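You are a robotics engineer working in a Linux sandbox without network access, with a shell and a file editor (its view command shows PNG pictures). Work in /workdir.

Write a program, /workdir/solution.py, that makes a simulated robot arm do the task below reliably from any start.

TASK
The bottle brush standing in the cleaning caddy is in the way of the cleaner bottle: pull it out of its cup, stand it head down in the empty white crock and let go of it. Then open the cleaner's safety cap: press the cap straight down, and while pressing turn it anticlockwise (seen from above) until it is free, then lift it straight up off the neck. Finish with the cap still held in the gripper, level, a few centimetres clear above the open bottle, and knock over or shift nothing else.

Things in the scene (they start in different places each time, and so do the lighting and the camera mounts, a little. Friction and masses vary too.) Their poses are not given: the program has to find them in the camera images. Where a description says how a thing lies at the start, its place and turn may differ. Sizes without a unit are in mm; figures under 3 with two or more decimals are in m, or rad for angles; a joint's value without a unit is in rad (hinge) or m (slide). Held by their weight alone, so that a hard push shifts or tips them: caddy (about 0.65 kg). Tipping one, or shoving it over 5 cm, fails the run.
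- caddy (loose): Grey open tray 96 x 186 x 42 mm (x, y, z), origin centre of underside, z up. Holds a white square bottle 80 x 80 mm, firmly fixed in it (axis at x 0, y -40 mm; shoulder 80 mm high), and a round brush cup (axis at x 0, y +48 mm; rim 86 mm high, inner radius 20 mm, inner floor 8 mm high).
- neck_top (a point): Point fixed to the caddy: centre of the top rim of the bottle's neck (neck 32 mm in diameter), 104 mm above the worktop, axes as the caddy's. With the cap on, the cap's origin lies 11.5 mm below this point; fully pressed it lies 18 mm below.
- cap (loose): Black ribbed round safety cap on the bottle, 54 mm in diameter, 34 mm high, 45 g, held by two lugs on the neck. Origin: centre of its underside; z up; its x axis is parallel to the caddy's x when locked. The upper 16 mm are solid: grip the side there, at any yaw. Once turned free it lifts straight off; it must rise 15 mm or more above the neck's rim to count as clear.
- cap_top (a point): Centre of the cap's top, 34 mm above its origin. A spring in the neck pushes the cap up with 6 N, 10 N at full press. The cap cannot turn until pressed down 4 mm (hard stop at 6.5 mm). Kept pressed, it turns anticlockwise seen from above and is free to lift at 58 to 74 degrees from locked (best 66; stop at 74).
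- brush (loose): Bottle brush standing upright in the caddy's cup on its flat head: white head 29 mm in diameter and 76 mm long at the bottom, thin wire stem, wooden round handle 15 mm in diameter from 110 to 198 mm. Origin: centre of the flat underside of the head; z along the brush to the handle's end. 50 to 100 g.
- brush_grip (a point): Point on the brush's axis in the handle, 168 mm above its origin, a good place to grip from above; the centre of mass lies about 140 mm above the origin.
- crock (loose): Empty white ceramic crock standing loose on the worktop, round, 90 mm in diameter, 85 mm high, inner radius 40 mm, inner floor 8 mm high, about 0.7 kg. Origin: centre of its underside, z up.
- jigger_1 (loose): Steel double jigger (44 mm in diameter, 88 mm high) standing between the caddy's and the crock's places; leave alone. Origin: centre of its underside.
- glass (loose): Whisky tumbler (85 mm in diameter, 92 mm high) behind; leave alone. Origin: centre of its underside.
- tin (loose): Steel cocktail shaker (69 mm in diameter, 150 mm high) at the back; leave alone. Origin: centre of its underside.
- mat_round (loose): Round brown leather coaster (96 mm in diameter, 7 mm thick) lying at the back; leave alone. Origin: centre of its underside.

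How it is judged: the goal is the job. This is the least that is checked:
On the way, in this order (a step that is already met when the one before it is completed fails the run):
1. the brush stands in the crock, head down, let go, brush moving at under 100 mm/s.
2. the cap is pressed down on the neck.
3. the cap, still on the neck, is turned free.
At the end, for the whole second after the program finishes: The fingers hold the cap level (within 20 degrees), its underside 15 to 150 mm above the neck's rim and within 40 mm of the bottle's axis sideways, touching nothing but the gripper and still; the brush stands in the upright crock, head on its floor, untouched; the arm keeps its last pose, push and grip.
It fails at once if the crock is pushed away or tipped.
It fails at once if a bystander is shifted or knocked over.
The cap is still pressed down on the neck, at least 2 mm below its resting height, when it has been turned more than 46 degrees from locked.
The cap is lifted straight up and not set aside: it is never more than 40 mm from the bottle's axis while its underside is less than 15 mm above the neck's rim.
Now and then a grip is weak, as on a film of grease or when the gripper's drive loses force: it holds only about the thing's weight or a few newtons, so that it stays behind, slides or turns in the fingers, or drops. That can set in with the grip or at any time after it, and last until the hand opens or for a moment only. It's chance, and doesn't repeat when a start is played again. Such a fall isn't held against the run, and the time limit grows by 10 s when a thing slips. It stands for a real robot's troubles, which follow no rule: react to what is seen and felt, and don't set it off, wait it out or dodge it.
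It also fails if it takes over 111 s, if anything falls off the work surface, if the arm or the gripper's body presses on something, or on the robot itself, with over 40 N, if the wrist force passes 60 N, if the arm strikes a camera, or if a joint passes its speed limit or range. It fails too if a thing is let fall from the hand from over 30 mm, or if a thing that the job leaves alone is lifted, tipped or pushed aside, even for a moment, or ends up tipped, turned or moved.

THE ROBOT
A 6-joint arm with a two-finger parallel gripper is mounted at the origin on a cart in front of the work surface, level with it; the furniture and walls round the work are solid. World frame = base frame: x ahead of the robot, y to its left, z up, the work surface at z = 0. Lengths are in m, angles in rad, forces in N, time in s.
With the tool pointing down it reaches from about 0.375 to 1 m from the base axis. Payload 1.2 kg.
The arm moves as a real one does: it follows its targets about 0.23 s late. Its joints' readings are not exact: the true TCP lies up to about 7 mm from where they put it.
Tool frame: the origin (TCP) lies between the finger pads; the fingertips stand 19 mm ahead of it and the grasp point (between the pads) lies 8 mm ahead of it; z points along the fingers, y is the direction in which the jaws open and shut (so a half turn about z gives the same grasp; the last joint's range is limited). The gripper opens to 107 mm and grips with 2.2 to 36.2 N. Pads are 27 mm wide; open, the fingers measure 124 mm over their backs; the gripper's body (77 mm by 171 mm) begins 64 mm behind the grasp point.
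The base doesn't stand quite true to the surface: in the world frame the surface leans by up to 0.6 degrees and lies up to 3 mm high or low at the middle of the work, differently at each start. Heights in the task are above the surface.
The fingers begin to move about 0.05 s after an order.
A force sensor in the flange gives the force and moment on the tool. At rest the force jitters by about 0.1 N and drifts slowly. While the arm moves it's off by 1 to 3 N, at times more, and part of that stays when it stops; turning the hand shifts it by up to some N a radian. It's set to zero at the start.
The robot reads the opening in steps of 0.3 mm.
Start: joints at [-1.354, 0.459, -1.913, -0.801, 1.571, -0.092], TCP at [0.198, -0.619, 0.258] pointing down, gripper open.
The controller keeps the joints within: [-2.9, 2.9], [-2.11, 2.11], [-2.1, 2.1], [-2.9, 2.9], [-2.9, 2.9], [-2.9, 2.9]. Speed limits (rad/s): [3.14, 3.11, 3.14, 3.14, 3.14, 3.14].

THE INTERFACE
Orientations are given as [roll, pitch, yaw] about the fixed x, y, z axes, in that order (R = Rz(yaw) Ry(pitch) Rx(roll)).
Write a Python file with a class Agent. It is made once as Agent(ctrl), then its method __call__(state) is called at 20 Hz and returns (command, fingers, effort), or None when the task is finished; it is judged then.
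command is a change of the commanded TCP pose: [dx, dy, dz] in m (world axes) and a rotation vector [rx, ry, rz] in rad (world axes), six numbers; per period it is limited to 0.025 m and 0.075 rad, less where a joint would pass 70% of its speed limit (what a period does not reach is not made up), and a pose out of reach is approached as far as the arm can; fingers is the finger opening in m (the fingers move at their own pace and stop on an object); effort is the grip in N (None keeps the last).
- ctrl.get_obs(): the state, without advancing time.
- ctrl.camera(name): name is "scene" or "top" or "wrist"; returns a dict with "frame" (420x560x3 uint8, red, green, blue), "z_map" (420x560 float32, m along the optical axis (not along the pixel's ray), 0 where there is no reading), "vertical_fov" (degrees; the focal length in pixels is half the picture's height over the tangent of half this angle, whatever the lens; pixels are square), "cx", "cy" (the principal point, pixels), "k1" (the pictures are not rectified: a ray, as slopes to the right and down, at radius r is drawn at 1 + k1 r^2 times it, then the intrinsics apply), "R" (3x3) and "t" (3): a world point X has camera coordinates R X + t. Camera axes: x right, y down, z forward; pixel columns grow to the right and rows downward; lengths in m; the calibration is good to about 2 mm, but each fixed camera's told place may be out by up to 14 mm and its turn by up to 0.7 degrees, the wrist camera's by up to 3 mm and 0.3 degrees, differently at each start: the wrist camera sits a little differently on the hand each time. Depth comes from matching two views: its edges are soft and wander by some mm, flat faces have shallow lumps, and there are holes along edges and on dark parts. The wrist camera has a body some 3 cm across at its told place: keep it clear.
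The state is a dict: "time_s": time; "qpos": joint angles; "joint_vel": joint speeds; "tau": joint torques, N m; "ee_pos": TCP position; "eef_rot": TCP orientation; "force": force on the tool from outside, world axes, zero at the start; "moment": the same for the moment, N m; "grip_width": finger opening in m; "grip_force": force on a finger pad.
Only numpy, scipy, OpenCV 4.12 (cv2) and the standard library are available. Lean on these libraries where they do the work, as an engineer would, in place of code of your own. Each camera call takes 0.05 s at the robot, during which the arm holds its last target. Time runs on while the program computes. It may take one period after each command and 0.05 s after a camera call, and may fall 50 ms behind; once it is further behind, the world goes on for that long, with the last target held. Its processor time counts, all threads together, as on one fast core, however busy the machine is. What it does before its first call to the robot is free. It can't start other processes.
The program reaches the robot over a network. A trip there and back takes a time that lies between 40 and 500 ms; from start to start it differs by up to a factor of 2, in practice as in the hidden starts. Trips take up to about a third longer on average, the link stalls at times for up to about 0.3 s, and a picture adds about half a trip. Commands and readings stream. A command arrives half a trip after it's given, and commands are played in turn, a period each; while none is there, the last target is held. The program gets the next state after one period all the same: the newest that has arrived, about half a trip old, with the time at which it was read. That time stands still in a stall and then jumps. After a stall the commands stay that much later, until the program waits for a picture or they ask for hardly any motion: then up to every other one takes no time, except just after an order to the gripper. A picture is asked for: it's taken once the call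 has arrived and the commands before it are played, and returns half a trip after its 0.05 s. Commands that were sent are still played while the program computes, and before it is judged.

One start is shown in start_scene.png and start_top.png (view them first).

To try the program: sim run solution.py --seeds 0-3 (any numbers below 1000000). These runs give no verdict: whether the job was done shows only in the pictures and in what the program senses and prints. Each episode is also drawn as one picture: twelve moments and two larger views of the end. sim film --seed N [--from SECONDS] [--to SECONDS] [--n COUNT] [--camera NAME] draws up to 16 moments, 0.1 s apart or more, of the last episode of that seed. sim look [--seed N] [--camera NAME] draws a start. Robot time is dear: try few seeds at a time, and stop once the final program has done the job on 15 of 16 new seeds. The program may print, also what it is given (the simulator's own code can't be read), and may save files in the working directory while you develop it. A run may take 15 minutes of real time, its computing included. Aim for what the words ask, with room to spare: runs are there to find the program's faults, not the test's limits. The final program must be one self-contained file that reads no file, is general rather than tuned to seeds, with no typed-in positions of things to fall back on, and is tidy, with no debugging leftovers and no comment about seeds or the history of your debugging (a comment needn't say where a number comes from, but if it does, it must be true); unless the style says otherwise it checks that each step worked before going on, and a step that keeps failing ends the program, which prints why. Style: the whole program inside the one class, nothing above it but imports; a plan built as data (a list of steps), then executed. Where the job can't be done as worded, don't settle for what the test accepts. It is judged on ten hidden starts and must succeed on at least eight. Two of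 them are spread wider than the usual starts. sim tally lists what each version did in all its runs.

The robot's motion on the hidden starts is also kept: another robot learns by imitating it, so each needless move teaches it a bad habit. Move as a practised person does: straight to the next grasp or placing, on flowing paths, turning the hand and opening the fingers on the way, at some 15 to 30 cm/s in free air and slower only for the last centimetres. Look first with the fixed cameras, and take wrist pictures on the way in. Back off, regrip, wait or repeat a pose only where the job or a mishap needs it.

View /workdir/start_scene.png

View /workdir/start_top.png

```bash
cd /workdir; ls -la; sim --help; sim run --help; sim look --help; sim film --help; nproc; python3 -c "import matplotlib; print(1)"; python3 --version
```

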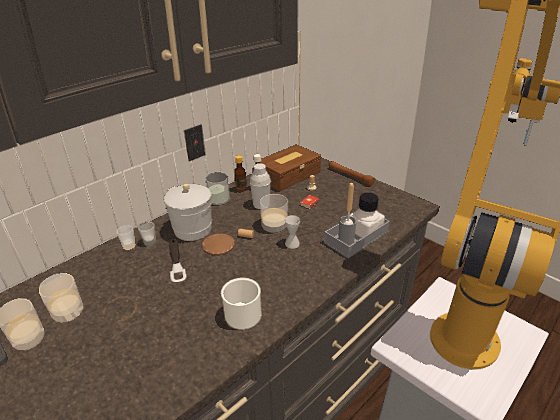

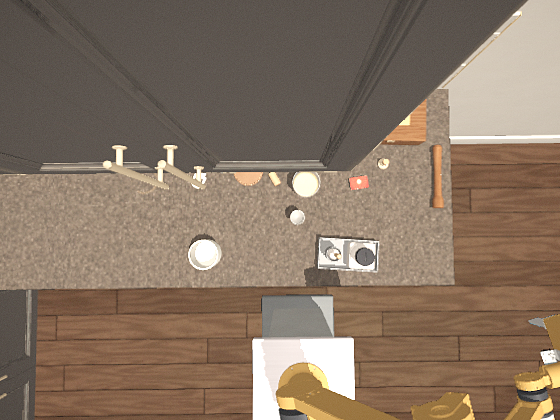

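```text
total 812
drwxr-xr-x  3 agent agent   4096 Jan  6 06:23 .
drwxr-xr-x 23 root  root    4096 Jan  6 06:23 ..
drwxr-xr-x  2 agent agent   4096 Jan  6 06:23 pics
-rw-r--r--  1 agent agent 418929 Jan  1  1970 start_scene.png
-rw-r--r--  1 agent agent 395018 Jan  1  1970 start_top.png
usage: sim [-h] {run,look,film,tally} ...

positional arguments:
  {run,look,film,tally}

options:
  -h, --help            show this help message and exit
usage: sim run [-h] [--seeds SEEDS] [--film] program

positional arguments:
  program

options:
  -h, --help     show this help message and exit
  --seeds SEEDS
  --film
usage: sim look [-h] [--seed SEED] [--camera CAMERA]

options:
  -h, --help       show this help message and exit
  --seed SEED
  --camera CAMERA
usage: sim film [-h] [--seed SEED] [--from START] [--to STOP] [--n N]
                [--camera CAMERA]

options:
  -h, --help       show this help message and exit
  --seed SEED
  --from START
  --to STOP
  --n N
  --camera CAMERA
4
Python 3.13.15
Traceback (most recent call last):
  File "<string>", line 1, in <module>
    import matplotlib; print(1)
    ^^^^^^^^^^^^^^^^^
ModuleNotFoundError: No module named 'matplotlib'
```

```bash
cd /workdir; mkdir -p dev data; cat > dev/grab.py <<'E'
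import numpy as np, pickle, time, os
class Agent:
    def __init__(s, ctrl):
        s.c=ctrl
    def __call__(s, st):
        d={'st':st}
        for n in ('scene','top','wrist'):
            d[n]=s.c.camera(n)
            print(n, s.c.get_obs()['time_s'])
        k=len(os.listdir('/workdir/data'))
        pickle.dump(d,open(f'/workdir/data/g{k}.pkl','wb'))
        print(k, st)
        for n in ('scene','top','wrist'):
            print({a:b for a,b in d[n].items() if a not in('frame','z_map')})
        return None
E
sim run dev/grab.py --seeds 0-5; ls data pics
```

```text
seed 0: ran (2.02 s)
  peaks (forces smoothed over 0.04 s; joint_speed as a share of its limit): {'wrist_N': 0.02, 'joint_speed': 0.0}
  printed:
    scene 0.1833
    top 0.425
    wrist 0.6667
    0 {'time_s': 0.0, 'qpos': array([-1.35442848,  0.45910721, -1.91322826, -0.80002986,  1.57080471,
           -0.09247413]), 'joint_vel': array([ 1.14548985e-03, -4.53881123e-04, -2.83108248e-03,  9.93958981e-04,
           -1.07040478e-03, -7.11946529e-05]), 'tau': array([-3.43105976e-02, -2.08859977e+01,  8.19966807e+00, -1.95342353e+00,
           -6.19162900e-03,  2.07522522e-03]), 'ee_pos': array([ 0.19745422, -0.61899769,  0.2568852 ]), 'eef_rot': array([-3.14144493e+00,  1.50206216e-03, -1.26195424e+00]), 'force': array([0., 0., 0.]), 'moment': array([-7.09474017e-05, -9.98252608e-04,  6.03853384e-04]), 'grip_force': 0.0, 'grip_width': 0.106876}
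    {'vertical_fov': 54.03353414166438, 'cx': 280.651931773363, 'cy': 204.44103206057792, 'k1': -0.1243068132833233, 'R': array([[-0.72656619, -0.68654506, -0.02752175],
           [-0.35596445,  0.41037115, -0.83957419],
           [ 0.58769964, -0.60020946, -0.54254744]]), 't': array([0.40940851, 0.29127693, 0.87876218])}
    {'vertical_fov': 50.21782666066436, 'cx': 287.59726366615257, 'cy': 205.79234325761294, 'k1': 0.017620002461846827, 'R': array([[-0.00300179, -0.99998458, -0.00467245],
           [-0.99826369,  0.00327142, -0.05881248],
           [ 0.05882686,  0.0044878 , -0.99825811]]), 't': array([0.05108214, 0.59477377, 1.40996128])}
    {'vertical_fov': 64.43804386934299, 'cx': 279.1111561111269, 'cy': 206.69156895566383, 'k1': -0.029149350218492836, 'R': array([[-9.52807073e-01, -3.03576449e-01, -1.46178774e-04],
           [-2.92955559e-01,  9.19345808e-01,  2.62641058e-01],
           [-7.95972509e-02,  2.50289081e-01, -9.64893597e-01]]), 't': array([-0.0022705 ,  0.59287788,  0.57083175])}
seed 1: ran (2.29 s)
  peaks (forces smoothed over 0.04 s; joint_speed as a share of its limit): {'wrist_N': 0.02, 'joint_speed': 0.0}
  printed:
    scene 0.2417
    top 0.5667
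    wrist 0.9
    1 {'time_s': 0.0, 'qpos': array([-1.35439955,  0.4591413 , -1.91327579, -0.80006564,  1.57080781,
           -0.09238245]), 'joint_vel': array([-0.00049316,  0.000322  , -0.00170854,  0.00162885,  0.00239094,
            0.0014551 ]), 'tau': array([ 1.78838046e-01, -2.09702692e+01,  8.17122913e+00, -1.94927278e+00,
            8.13821186e-03,  4.99570438e-03]), 'ee_pos': array([ 0.19746939, -0.61897669,  0.25684881]), 'eef_rot': array([-3.14143776e+00,  1.54743079e-03, -1.26201700e+00]), 'force': array([0., 0., 0.]), 'moment': array([0.01157032, 0.0077131 , 0.00435982]), 'grip_force': 0.0, 'grip_width': 0.106876}
    {'vertical_fov': 54.03353414166438, 'cx': 280.651931773363, 'cy': 204.44103206057792, 'k1': -0.1243068132833233, 'R': array([[-0.69419485, -0.71978489, -0.00179476],
           [-0.38803245,  0.37633476, -0.84131027],
           [ 0.60623785, -0.58333683, -0.54054955]]), 't': array([0.45301056, 0.30730642, 0.86356891])}
    {'vertical_fov': 50.21782666066436, 'cx': 287.59726366615257, 'cy': 205.79234325761294, 'k1': 0.017620002461846827, 'R': array([[-0.01901145, -0.99981839,  0.0013228 ],
           [-0.99945817,  0.01896902, -0.02689872],
           [ 0.02686875, -0.00183347, -0.99963729]]), 't': array([0.05179261, 0.54975869, 1.41534867])}
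    {'vertical_fov': 64.43804386934299, 'cx': 279.1111561111269, 'cy': 206.69156895566383, 'k1': -0.029149350218492836, 'R': array([[-9.52808810e-01, -3.03571000e-01, -1.39061924e-04],
           [-2.92948466e-01,  9.19347880e-01,  2.62641718e-01],
           [-7.96025629e-02,  2.50288081e-01, -9.64893418e-01]]), 't': array([-0.00227303,  0.59287847,  0.57083126])}
seed 2: ran (2.53 s)
  peaks (forces smoothed over 0.04 s; joint_speed as a share of its limit): {'wrist_N': 0.02, 'joint_speed': 0.0}
  printed:
    scene 0.2917
    top 0.7
    wrist 1.1083
    2 {'time_s': 0.0, 'qpos': array([-1.35434591,  0.45853618, -1.91325534, -0.80003148,  1.57077925,
           -0.09235466]), 'joint_vel': array([-0.00086764, -0.00125446,  0.00183496, -0.00209315,  0.00099781,
           -0.00155983]), 'tau': array([-8.19168949e-02, -2.32124529e+01,  8.21120310e+00, -1.95528678e+00,
           -7.88571678e-03, -3.98256491e-03]), 'ee_pos': array([ 0.19749851, -0.61897395,  0.25724358]), 'eef_rot': array([-3.14152078e+00,  9.61180789e-04, -1.26199120e+00]), 'force': array([0., 0., 0.]), 'moment': array([-0.00017762,  0.00168091,  0.00126757]), 'grip_force': 0.0, 'grip_width': 0.106876}
    {'vertical_fov': 54.03353414166438, 'cx': 280.651931773363, 'cy': 204.44103206057792, 'k1': -0.1243068132833233, 'R': array([[-0.70247065, -0.7116544 , -0.00911021],
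           [-0.3826518 ,  0.38844476, -0.83826504],
           [ 0.60009382, -0.58537055, -0.54518688]]), 't': array([0.41357583, 0.29450756, 0.87846112])}
    {'vertical_fov': 50.21782666066436, 'cx': 287.59726366615257, 'cy': 205.79234325761294, 'k1': 0.017620002461846827, 'R': array([[-0.03065704, -0.99943568, -0.01372838],
           [-0.99758401,  0.0314511 , -0.06194323],
           [ 0.06234005,  0.01179622, -0.99798525]]), 't': array([0.05681861, 0.58023849, 1.43231404])}
    {'vertical_fov': 64.43804386934299, 'cx': 279.1111561111269, 'cy': 206.69156895566383, 'k1': -0.029149350218492836, 'R': array([[-9.52806594e-01, -3.03577974e-01, -9.13754104e-05],
           [-2.92992449e-01,  9.19504103e-01,  2.62045088e-01],
           [-7.94670971e-02,  2.49705060e-01, -9.65055627e-01]]), 't': array([-0.00228311,  0.59303394,  0.57087493])}
seed 3: ran (2.41 s)
  peaks (forces smoothed over 0.04 s; joint_speed as a share of its limit): {'wrist_N': 0.03, 'joint_speed': 0.0}
  printed:
    scene 0.2667
    top 0.6333
    wrist 1.0
    3 {'time_s': 0.0, 'qpos': array([-1.35437622,  0.45852964, -1.91328892, -0.80003559,  1.57086674,
           -0.09240072]), 'joint_vel': array([-0.00095577,  0.00097988,  0.00015717,  0.00026838, -0.00062017,
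           -0.00119513]), 'tau': array([-2.15052253e-01, -2.33239764e+01,  8.16911130e+00, -1.94485582e+00,
           -1.10614495e-02, -9.63002182e-04]), 'ee_pos': array([ 0.19749353, -0.61896158,  0.25723442]), 'eef_rot': array([-3.14143150e+00,  9.75944385e-04, -1.26197545e+00]), 'force': array([0., 0., 0.]), 'moment': array([-0.00910867,  0.00142667,  0.00694377]), 'grip_force': 0.0, 'grip_width': 0.106876}
    {'vertical_fov': 54.03353414166438, 'cx': 280.651931773363, 'cy': 204.44103206057792, 'k1': -0.1243068132833233, 'R': array([[-0.68721667, -0.72635484,  0.01191219],
           [-0.3901811 ,  0.35522595, -0.84945467],
           [ 0.61277399, -0.58840732, -0.52752712]]), 't': array([0.42660841, 0.31697691, 0.8723845 ])}
    {'vertical_fov': 50.21782666066436, 'cx': 287.59726366615257, 'cy': 205.79234325761294, 'k1': 0.017620002461846827, 'R': array([[-1.22034264e-02, -9.99924335e-01, -1.54926502e-03],
           [-9.98535737e-01,  1.22681112e-02, -5.26865828e-02],
           [ 5.27016028e-02,  9.04039652e-04, -9.98609896e-01]]), 't': array([0.0359694 , 0.56941217, 1.42899122])}
    {'vertical_fov': 64.43804386934299, 'cx': 279.1111561111269, 'cy': 206.69156895566383, 'k1': -0.029149350218492836, 'R': array([[-9.52805692e-01, -3.03580804e-01, -9.41486172e-05],
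           [-2.92996020e-01,  9.19503475e-01,  2.62043303e-01],
           [-7.94647466e-02,  2.49703936e-01, -9.65056112e-01]]), 't': array([-0.00228283,  0.59303543,  0.57087472])}
seed 4: ran (2.33 s)
  peaks (forces smoothed over 0.04 s; joint_speed as a share of its limit): {'wrist_N': 0.03, 'joint_speed': 0.0}
  printed:
    scene 0.25
    top 0.5833
    wrist 0.9333
    5 {'time_s': 0.0, 'qpos': array([-1.35439044,  0.45853647, -1.91326357, -0.80000957,  1.57081641,
           -0.0924034 ]), 'joint_vel': array([-0.00014463,  0.00026372, -0.00071443, -0.00098087, -0.0008816 ,
            0.00033123]), 'tau': array([ 1.39221206e-01, -2.33428153e+01,  8.16007428e+00, -1.94765538e+00,
           -3.97865909e-03, -2.87372873e-03]), 'ee_pos': array([ 0.19747639, -0.61897311,  0.25723659]), 'eef_rot': array([-3.14148092e+00,  9.88042347e-04, -1.26198700e+00]), 'force': array([0., 0., 0.]), 'moment': array([ 0.00161581, -0.0030221 ,  0.01414193]), 'grip_force': 0.0, 'grip_width': 0.106876}
    {'vertical_fov': 54.03353414166438, 'cx': 280.651931773363, 'cy': 204.44103206057792, 'k1': -0.1243068132833233, 'R': array([[-0.70335894, -0.71067242,  0.01519579],
           [-0.39902399,  0.37704566, -0.83583277],
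           [ 0.58827379, -0.59395394, -0.54877378]]), 't': array([0.43126124, 0.31917888, 0.90285912])}
    {'vertical_fov': 50.21782666066436, 'cx': 287.59726366615257, 'cy': 205.79234325761294, 'k1': 0.017620002461846827, 'R': array([[-0.03813366, -0.99924589,  0.00731217],
           [-0.99773619,  0.03766838, -0.05570994],
           [ 0.05539249, -0.00942005, -0.99842022]]), 't': array([0.05182115, 0.58942263, 1.39533267])}
    {'vertical_fov': 64.43804386934299, 'cx': 279.1111561111269, 'cy': 206.69156895566383, 'k1': -0.029149350218492836, 'R': array([[-9.52808446e-01, -3.03572162e-01, -8.33349198e-05],
           [-2.92985041e-01,  9.19507184e-01,  2.62042563e-01],
           [-7.94722005e-02,  2.49700784e-01, -9.65056313e-01]]), 't': array([-0.00228719,  0.5930359 ,  0.57087463])}
seed 5: ran (2.09 s)
  peaks (forces smoothed over 0.04 s; joint_speed as a share of its limit): {'wrist_N': 0.02, 'joint_speed': 0.0}
  printed:
    scene 0.2
    top 0.4583
    wrist 0.725
    4 {'time_s': 0.0, 'qpos': array([-1.35437767,  0.4584996 , -1.9132741 , -0.80008839,  1.57082885,
           -0.09244702]), 'joint_vel': array([ 0.00046792,  0.00191833, -0.00084537, -0.00148805,  0.00084039,
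           -0.00022772]), 'tau': array([-5.77483243e-02, -2.31892329e+01,  8.21865707e+00, -1.95213404e+00,
           -1.25220428e-02,  2.40319698e-03]), 'ee_pos': array([ 0.19748907, -0.61898075,  0.25726815]), 'eef_rot': array([-3.14147820e+00,  8.82187269e-04, -1.26193061e+00]), 'force': array([0., 0., 0.]), 'moment': array([-0.01361006, -0.00478681, -0.00116113]), 'grip_force': 0.0, 'grip_width': 0.106876}
    {'vertical_fov': 54.03353414166438, 'cx': 280.651931773363, 'cy': 204.44103206057792, 'k1': -0.1243068132833233, 'R': array([[-0.69492125, -0.71898009, -0.01233218],
           [-0.36230018,  0.36488773, -0.85766866],
           [ 0.62114655, -0.59154422, -0.51405485]]), 't': array([0.45364838, 0.32501795, 0.86546255])}
    {'vertical_fov': 50.21782666066436, 'cx': 287.59726366615257, 'cy': 205.79234325761294, 'k1': 0.017620002461846827, 'R': array([[-0.0252575 , -0.99966256, -0.00606757],
           [-0.99730579,  0.02561517, -0.06873875],
           [ 0.06887098,  0.00431505, -0.99761624]]), 't': array([0.04742779, 0.57956865, 1.41698686])}
    {'vertical_fov': 64.43804386934299, 'cx': 279.1111561111269, 'cy': 206.69156895566383, 'k1': -0.029149350218492836, 'R': array([[-9.52806814e-01, -3.03577285e-01, -8.97266802e-05],
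           [-2.92991399e-01,  9.19504530e-01,  2.62044767e-01],
           [-7.94683348e-02,  2.49704329e-01, -9.65055714e-01]]), 't': array([-0.0022843 ,  0.5930341 ,  0.57087494])}
6 run
data:
g0.pkl
g1.pkl
g2.pkl
g3.pkl
g4.pkl
g5.pkl

pics:
```

```bash
cd /workdir; cat > dev/u.py <<'E'
import numpy as np, cv2, pickle
def cloud(c):
    h,w=c['z_map'].shape
    f=h/2/np.tan(np.radians(c['vertical_fov'])/2)
    u,v=np.meshgrid(np.arange(w),np.arange(h))
    xd=(u-c['cx'])/f; yd=(v-c['cy'])/f
    x,y=xd.copy(),yd.copy()
    for _ in range(8):
        s=1+c['k1']*(x*x+y*y); x,y=xd/s,yd/s
    z=c['z_map']
    P=np.stack([x*z,y*z,z],-1)
    return (P-c['t'])@c['R'], z>0
def hm(c,lo=-0.02,hi=0.22):
    P,ok=cloud(c)
    im=cv2.applyColorMap(np.clip((P[...,2]-lo)/(hi-lo)*255,0,255).astype(np.uint8),cv2.COLORMAP_TURBO)
    im[~ok]=0
    return im
E
cat > dev/v1.py <<'E'
import sys; sys.path.insert(0,'dev')
from u import *
rows=[]
for k in range(6):
    d=pickle.load(open(f'data/g{k}.pkl','rb'))
    r=[]
    for n,(a,b,c,e) in (('scene',(150,350,170,430)),('top',(130,330,160,420))):
        r+= [d[n]['frame'][a:b,c:e,::-1], hm(d[n])[a:b,c:e]]
    rows.append(np.hstack(r))
    if k==0:
        for n in ('scene','top','wrist'): print(-d[n]['R'].T@d[n]['t'])
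        cv2.imwrite('pics/w.png',np.hstack([d['wrist']['frame'][...,::-1],hm(d['wrist'],0,.4)]))
cv2.imwrite('pics/a.png',cv2.resize(np.vstack(rows[:3]),None,fx=1.8,fy=1.8,interpolation=cv2.INTER_NEAREST))
cv2.imwrite('pics/b.png',cv2.resize(np.vstack(rows[3:]),None,fx=1.8,fy=1.8,interpolation=cv2.INTER_NEAREST))
E
python3 dev/v1.py
```

View /workdir/pics/a.png

View /workdir/pics/b.png

View /workdir/pics/w.png

```text
[-0.1153016   0.68898712  0.73258641]
[0.5109508  0.04280798 1.44272409]
[ 0.21696017 -0.68862202  0.3950775 ]
```

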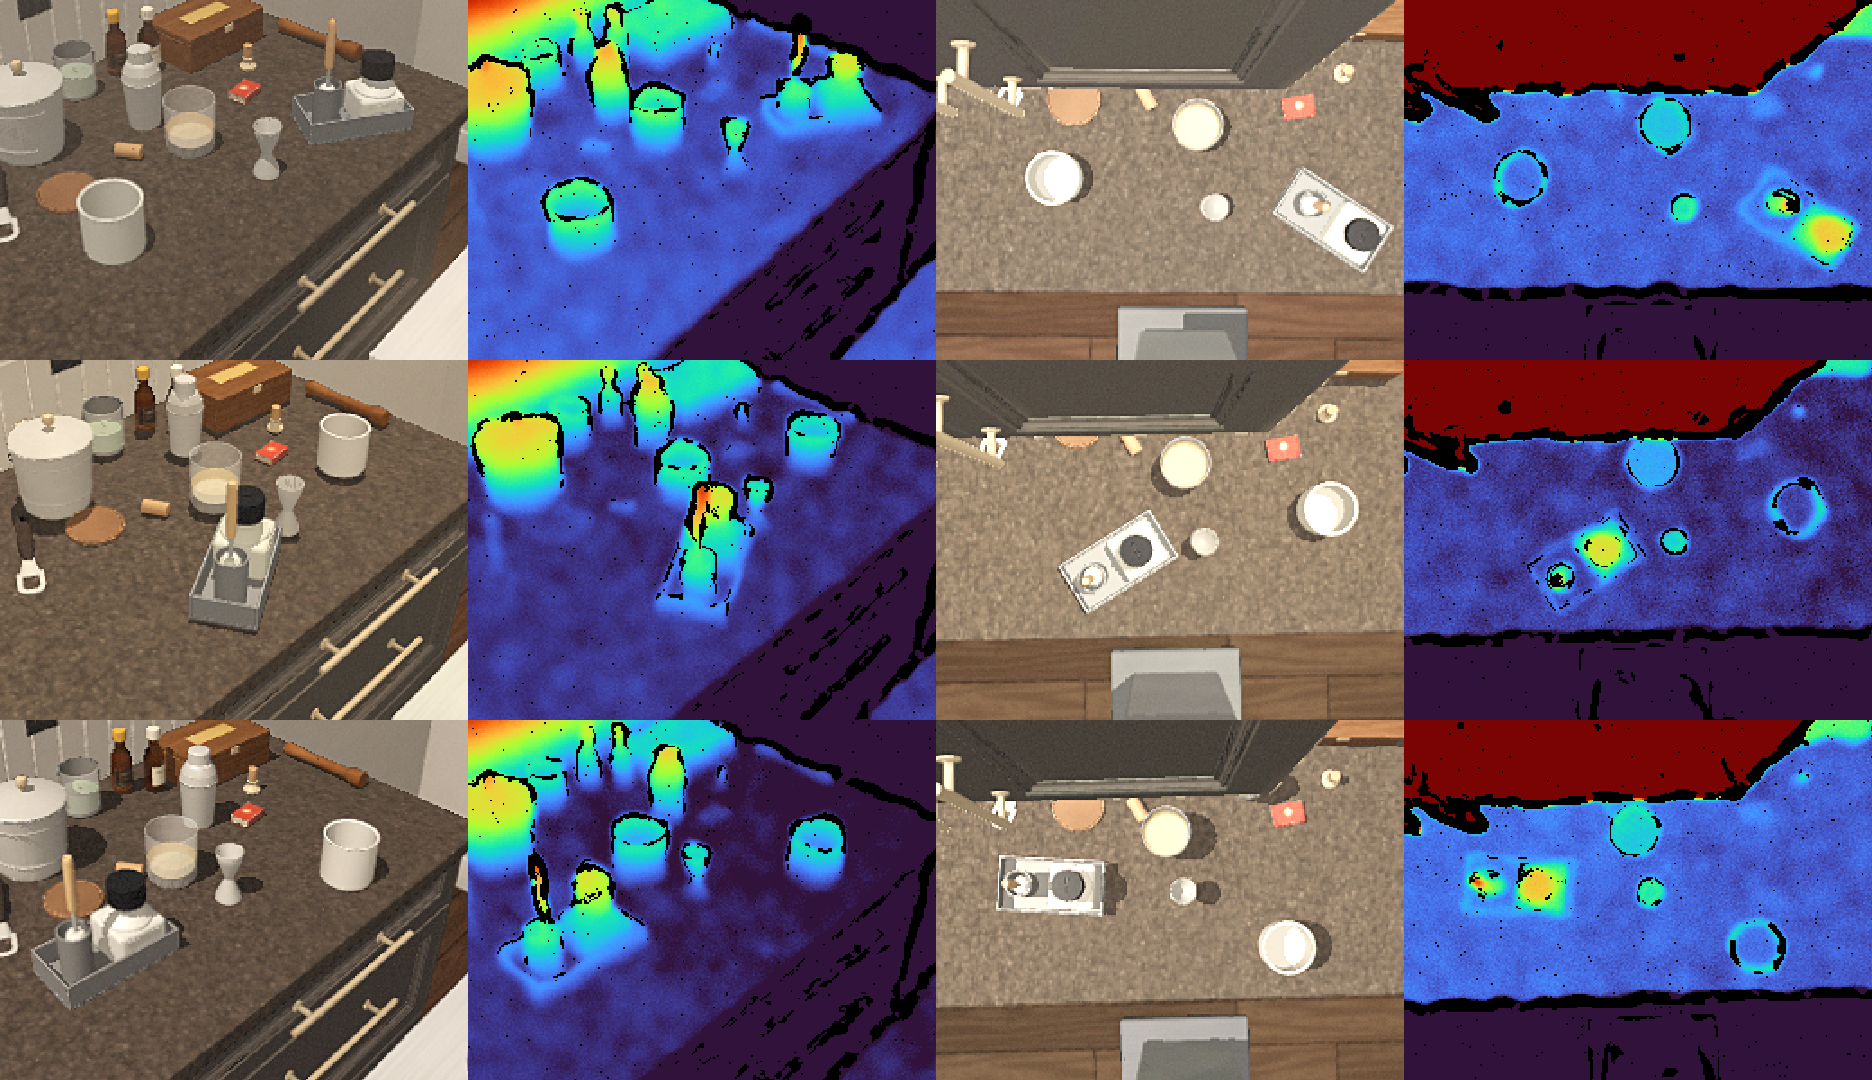

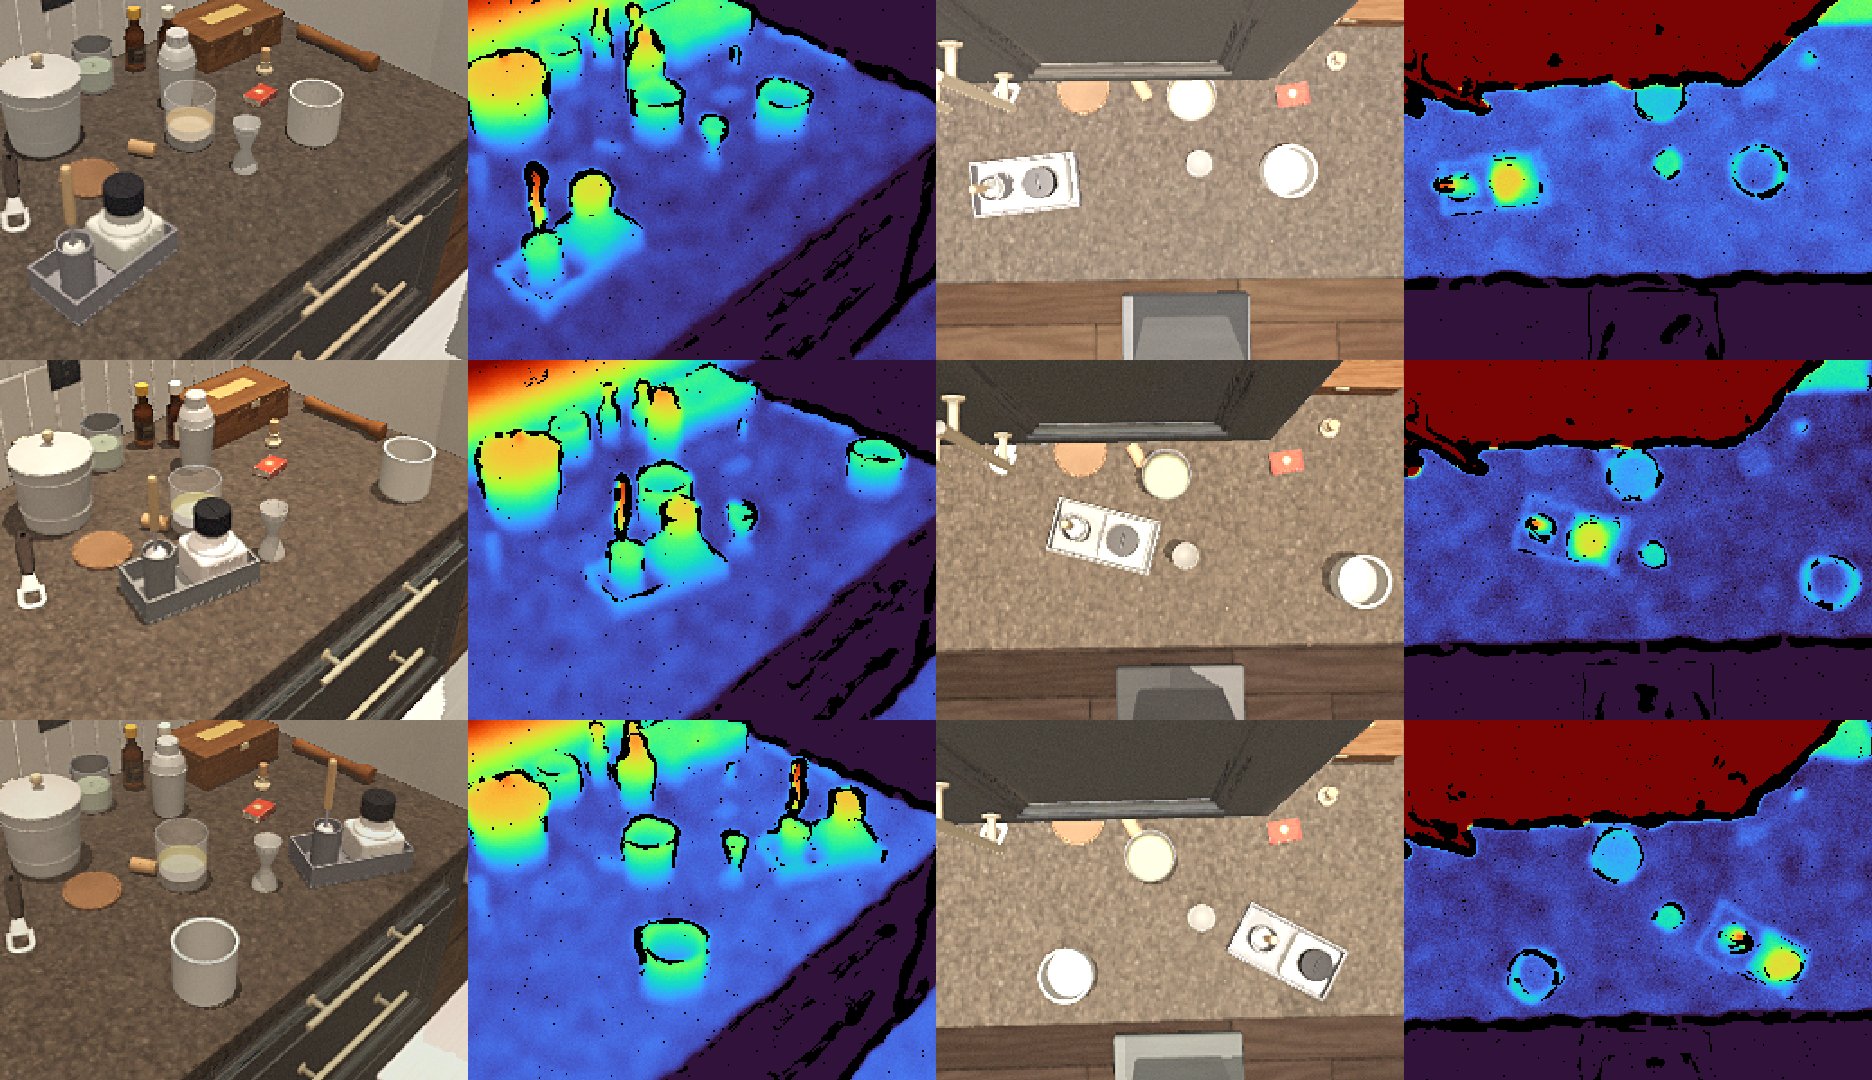

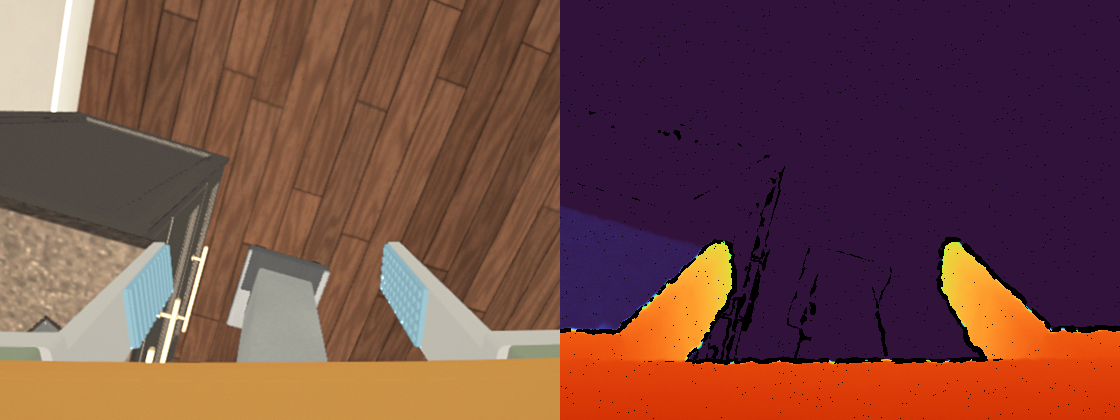

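```bash
cd /workdir; cat > dev/v2.py <<'E'
import sys; sys.path.insert(0,'dev')
from u import *
from scipy.spatial.transform import Rotation as Rot
d=pickle.load(open('data/g0.pkl','rb'))
st=d['st']; Rt=Rot.from_euler('xyz',st['eef_rot']).as_matrix(); c=d['wrist']
print('cam in tool',Rt.T@(-c['R'].T@c['t']-st['ee_pos'])); print(Rt.T@c['R'].T)
im=np.full((800,1800,3),255,np.uint8)
for n in('scene','top'):
    P,ok=cloud(d[n]); p=P[ok]; col=d[n]['frame'][ok][:,::-1]
    m=(abs(p[:,1])<.45)&(p[:,2]>-.1)&(p[:,2]<.89)&(p[:,0]>.2)&(p[:,0]<1.19)
    im[(799-(p[m,2]+.1)*800).astype(int),((p[m,0]-.2)*800).astype(int)]=col[m]
    m=(abs(p[:,1])<.62)&(p[:,2]>-.03)&(p[:,2]<.7)&(p[:,0]>.2)&(p[:,0]<1.19)
    im[(799-(p[m,0]-.2)*800).astype(int),(1300-p[m,1]*800).astype(int)]=col[m]
for k in range(11):
    cv2.line(im,(k*80,0),(k*80,799),(255,200,200)); cv2.putText(im,f'{.2+k*.1:.1f}',(k*80,790),0,.4,(0,0,255))
    cv2.line(im,(0,799-k*80),(1800,799-k*80),(255,200,200)); cv2.putText(im,f'{-.1+k*.1:.1f}',(0,799-k*80),0,.4,(0,0,255));cv2.putText(im,f'{.2+k*.1:.1f}',(1770,799-k*80),0,.4,(0,0,255))
cv2.imwrite('pics/a.png',im)
E
python3 dev/v2.py
```

View /workdir/pics/a.png

```text
cam in tool [ 0.07205143  0.00255924 -0.13830106]
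[[-3.97847513e-04 -9.65286961e-01 -2.61191357e-01]
 [ 9.99999921e-01 -3.84284170e-04 -1.03001044e-04]
 [-9.46139422e-07 -2.61191378e-01  9.65287037e-01]]
```

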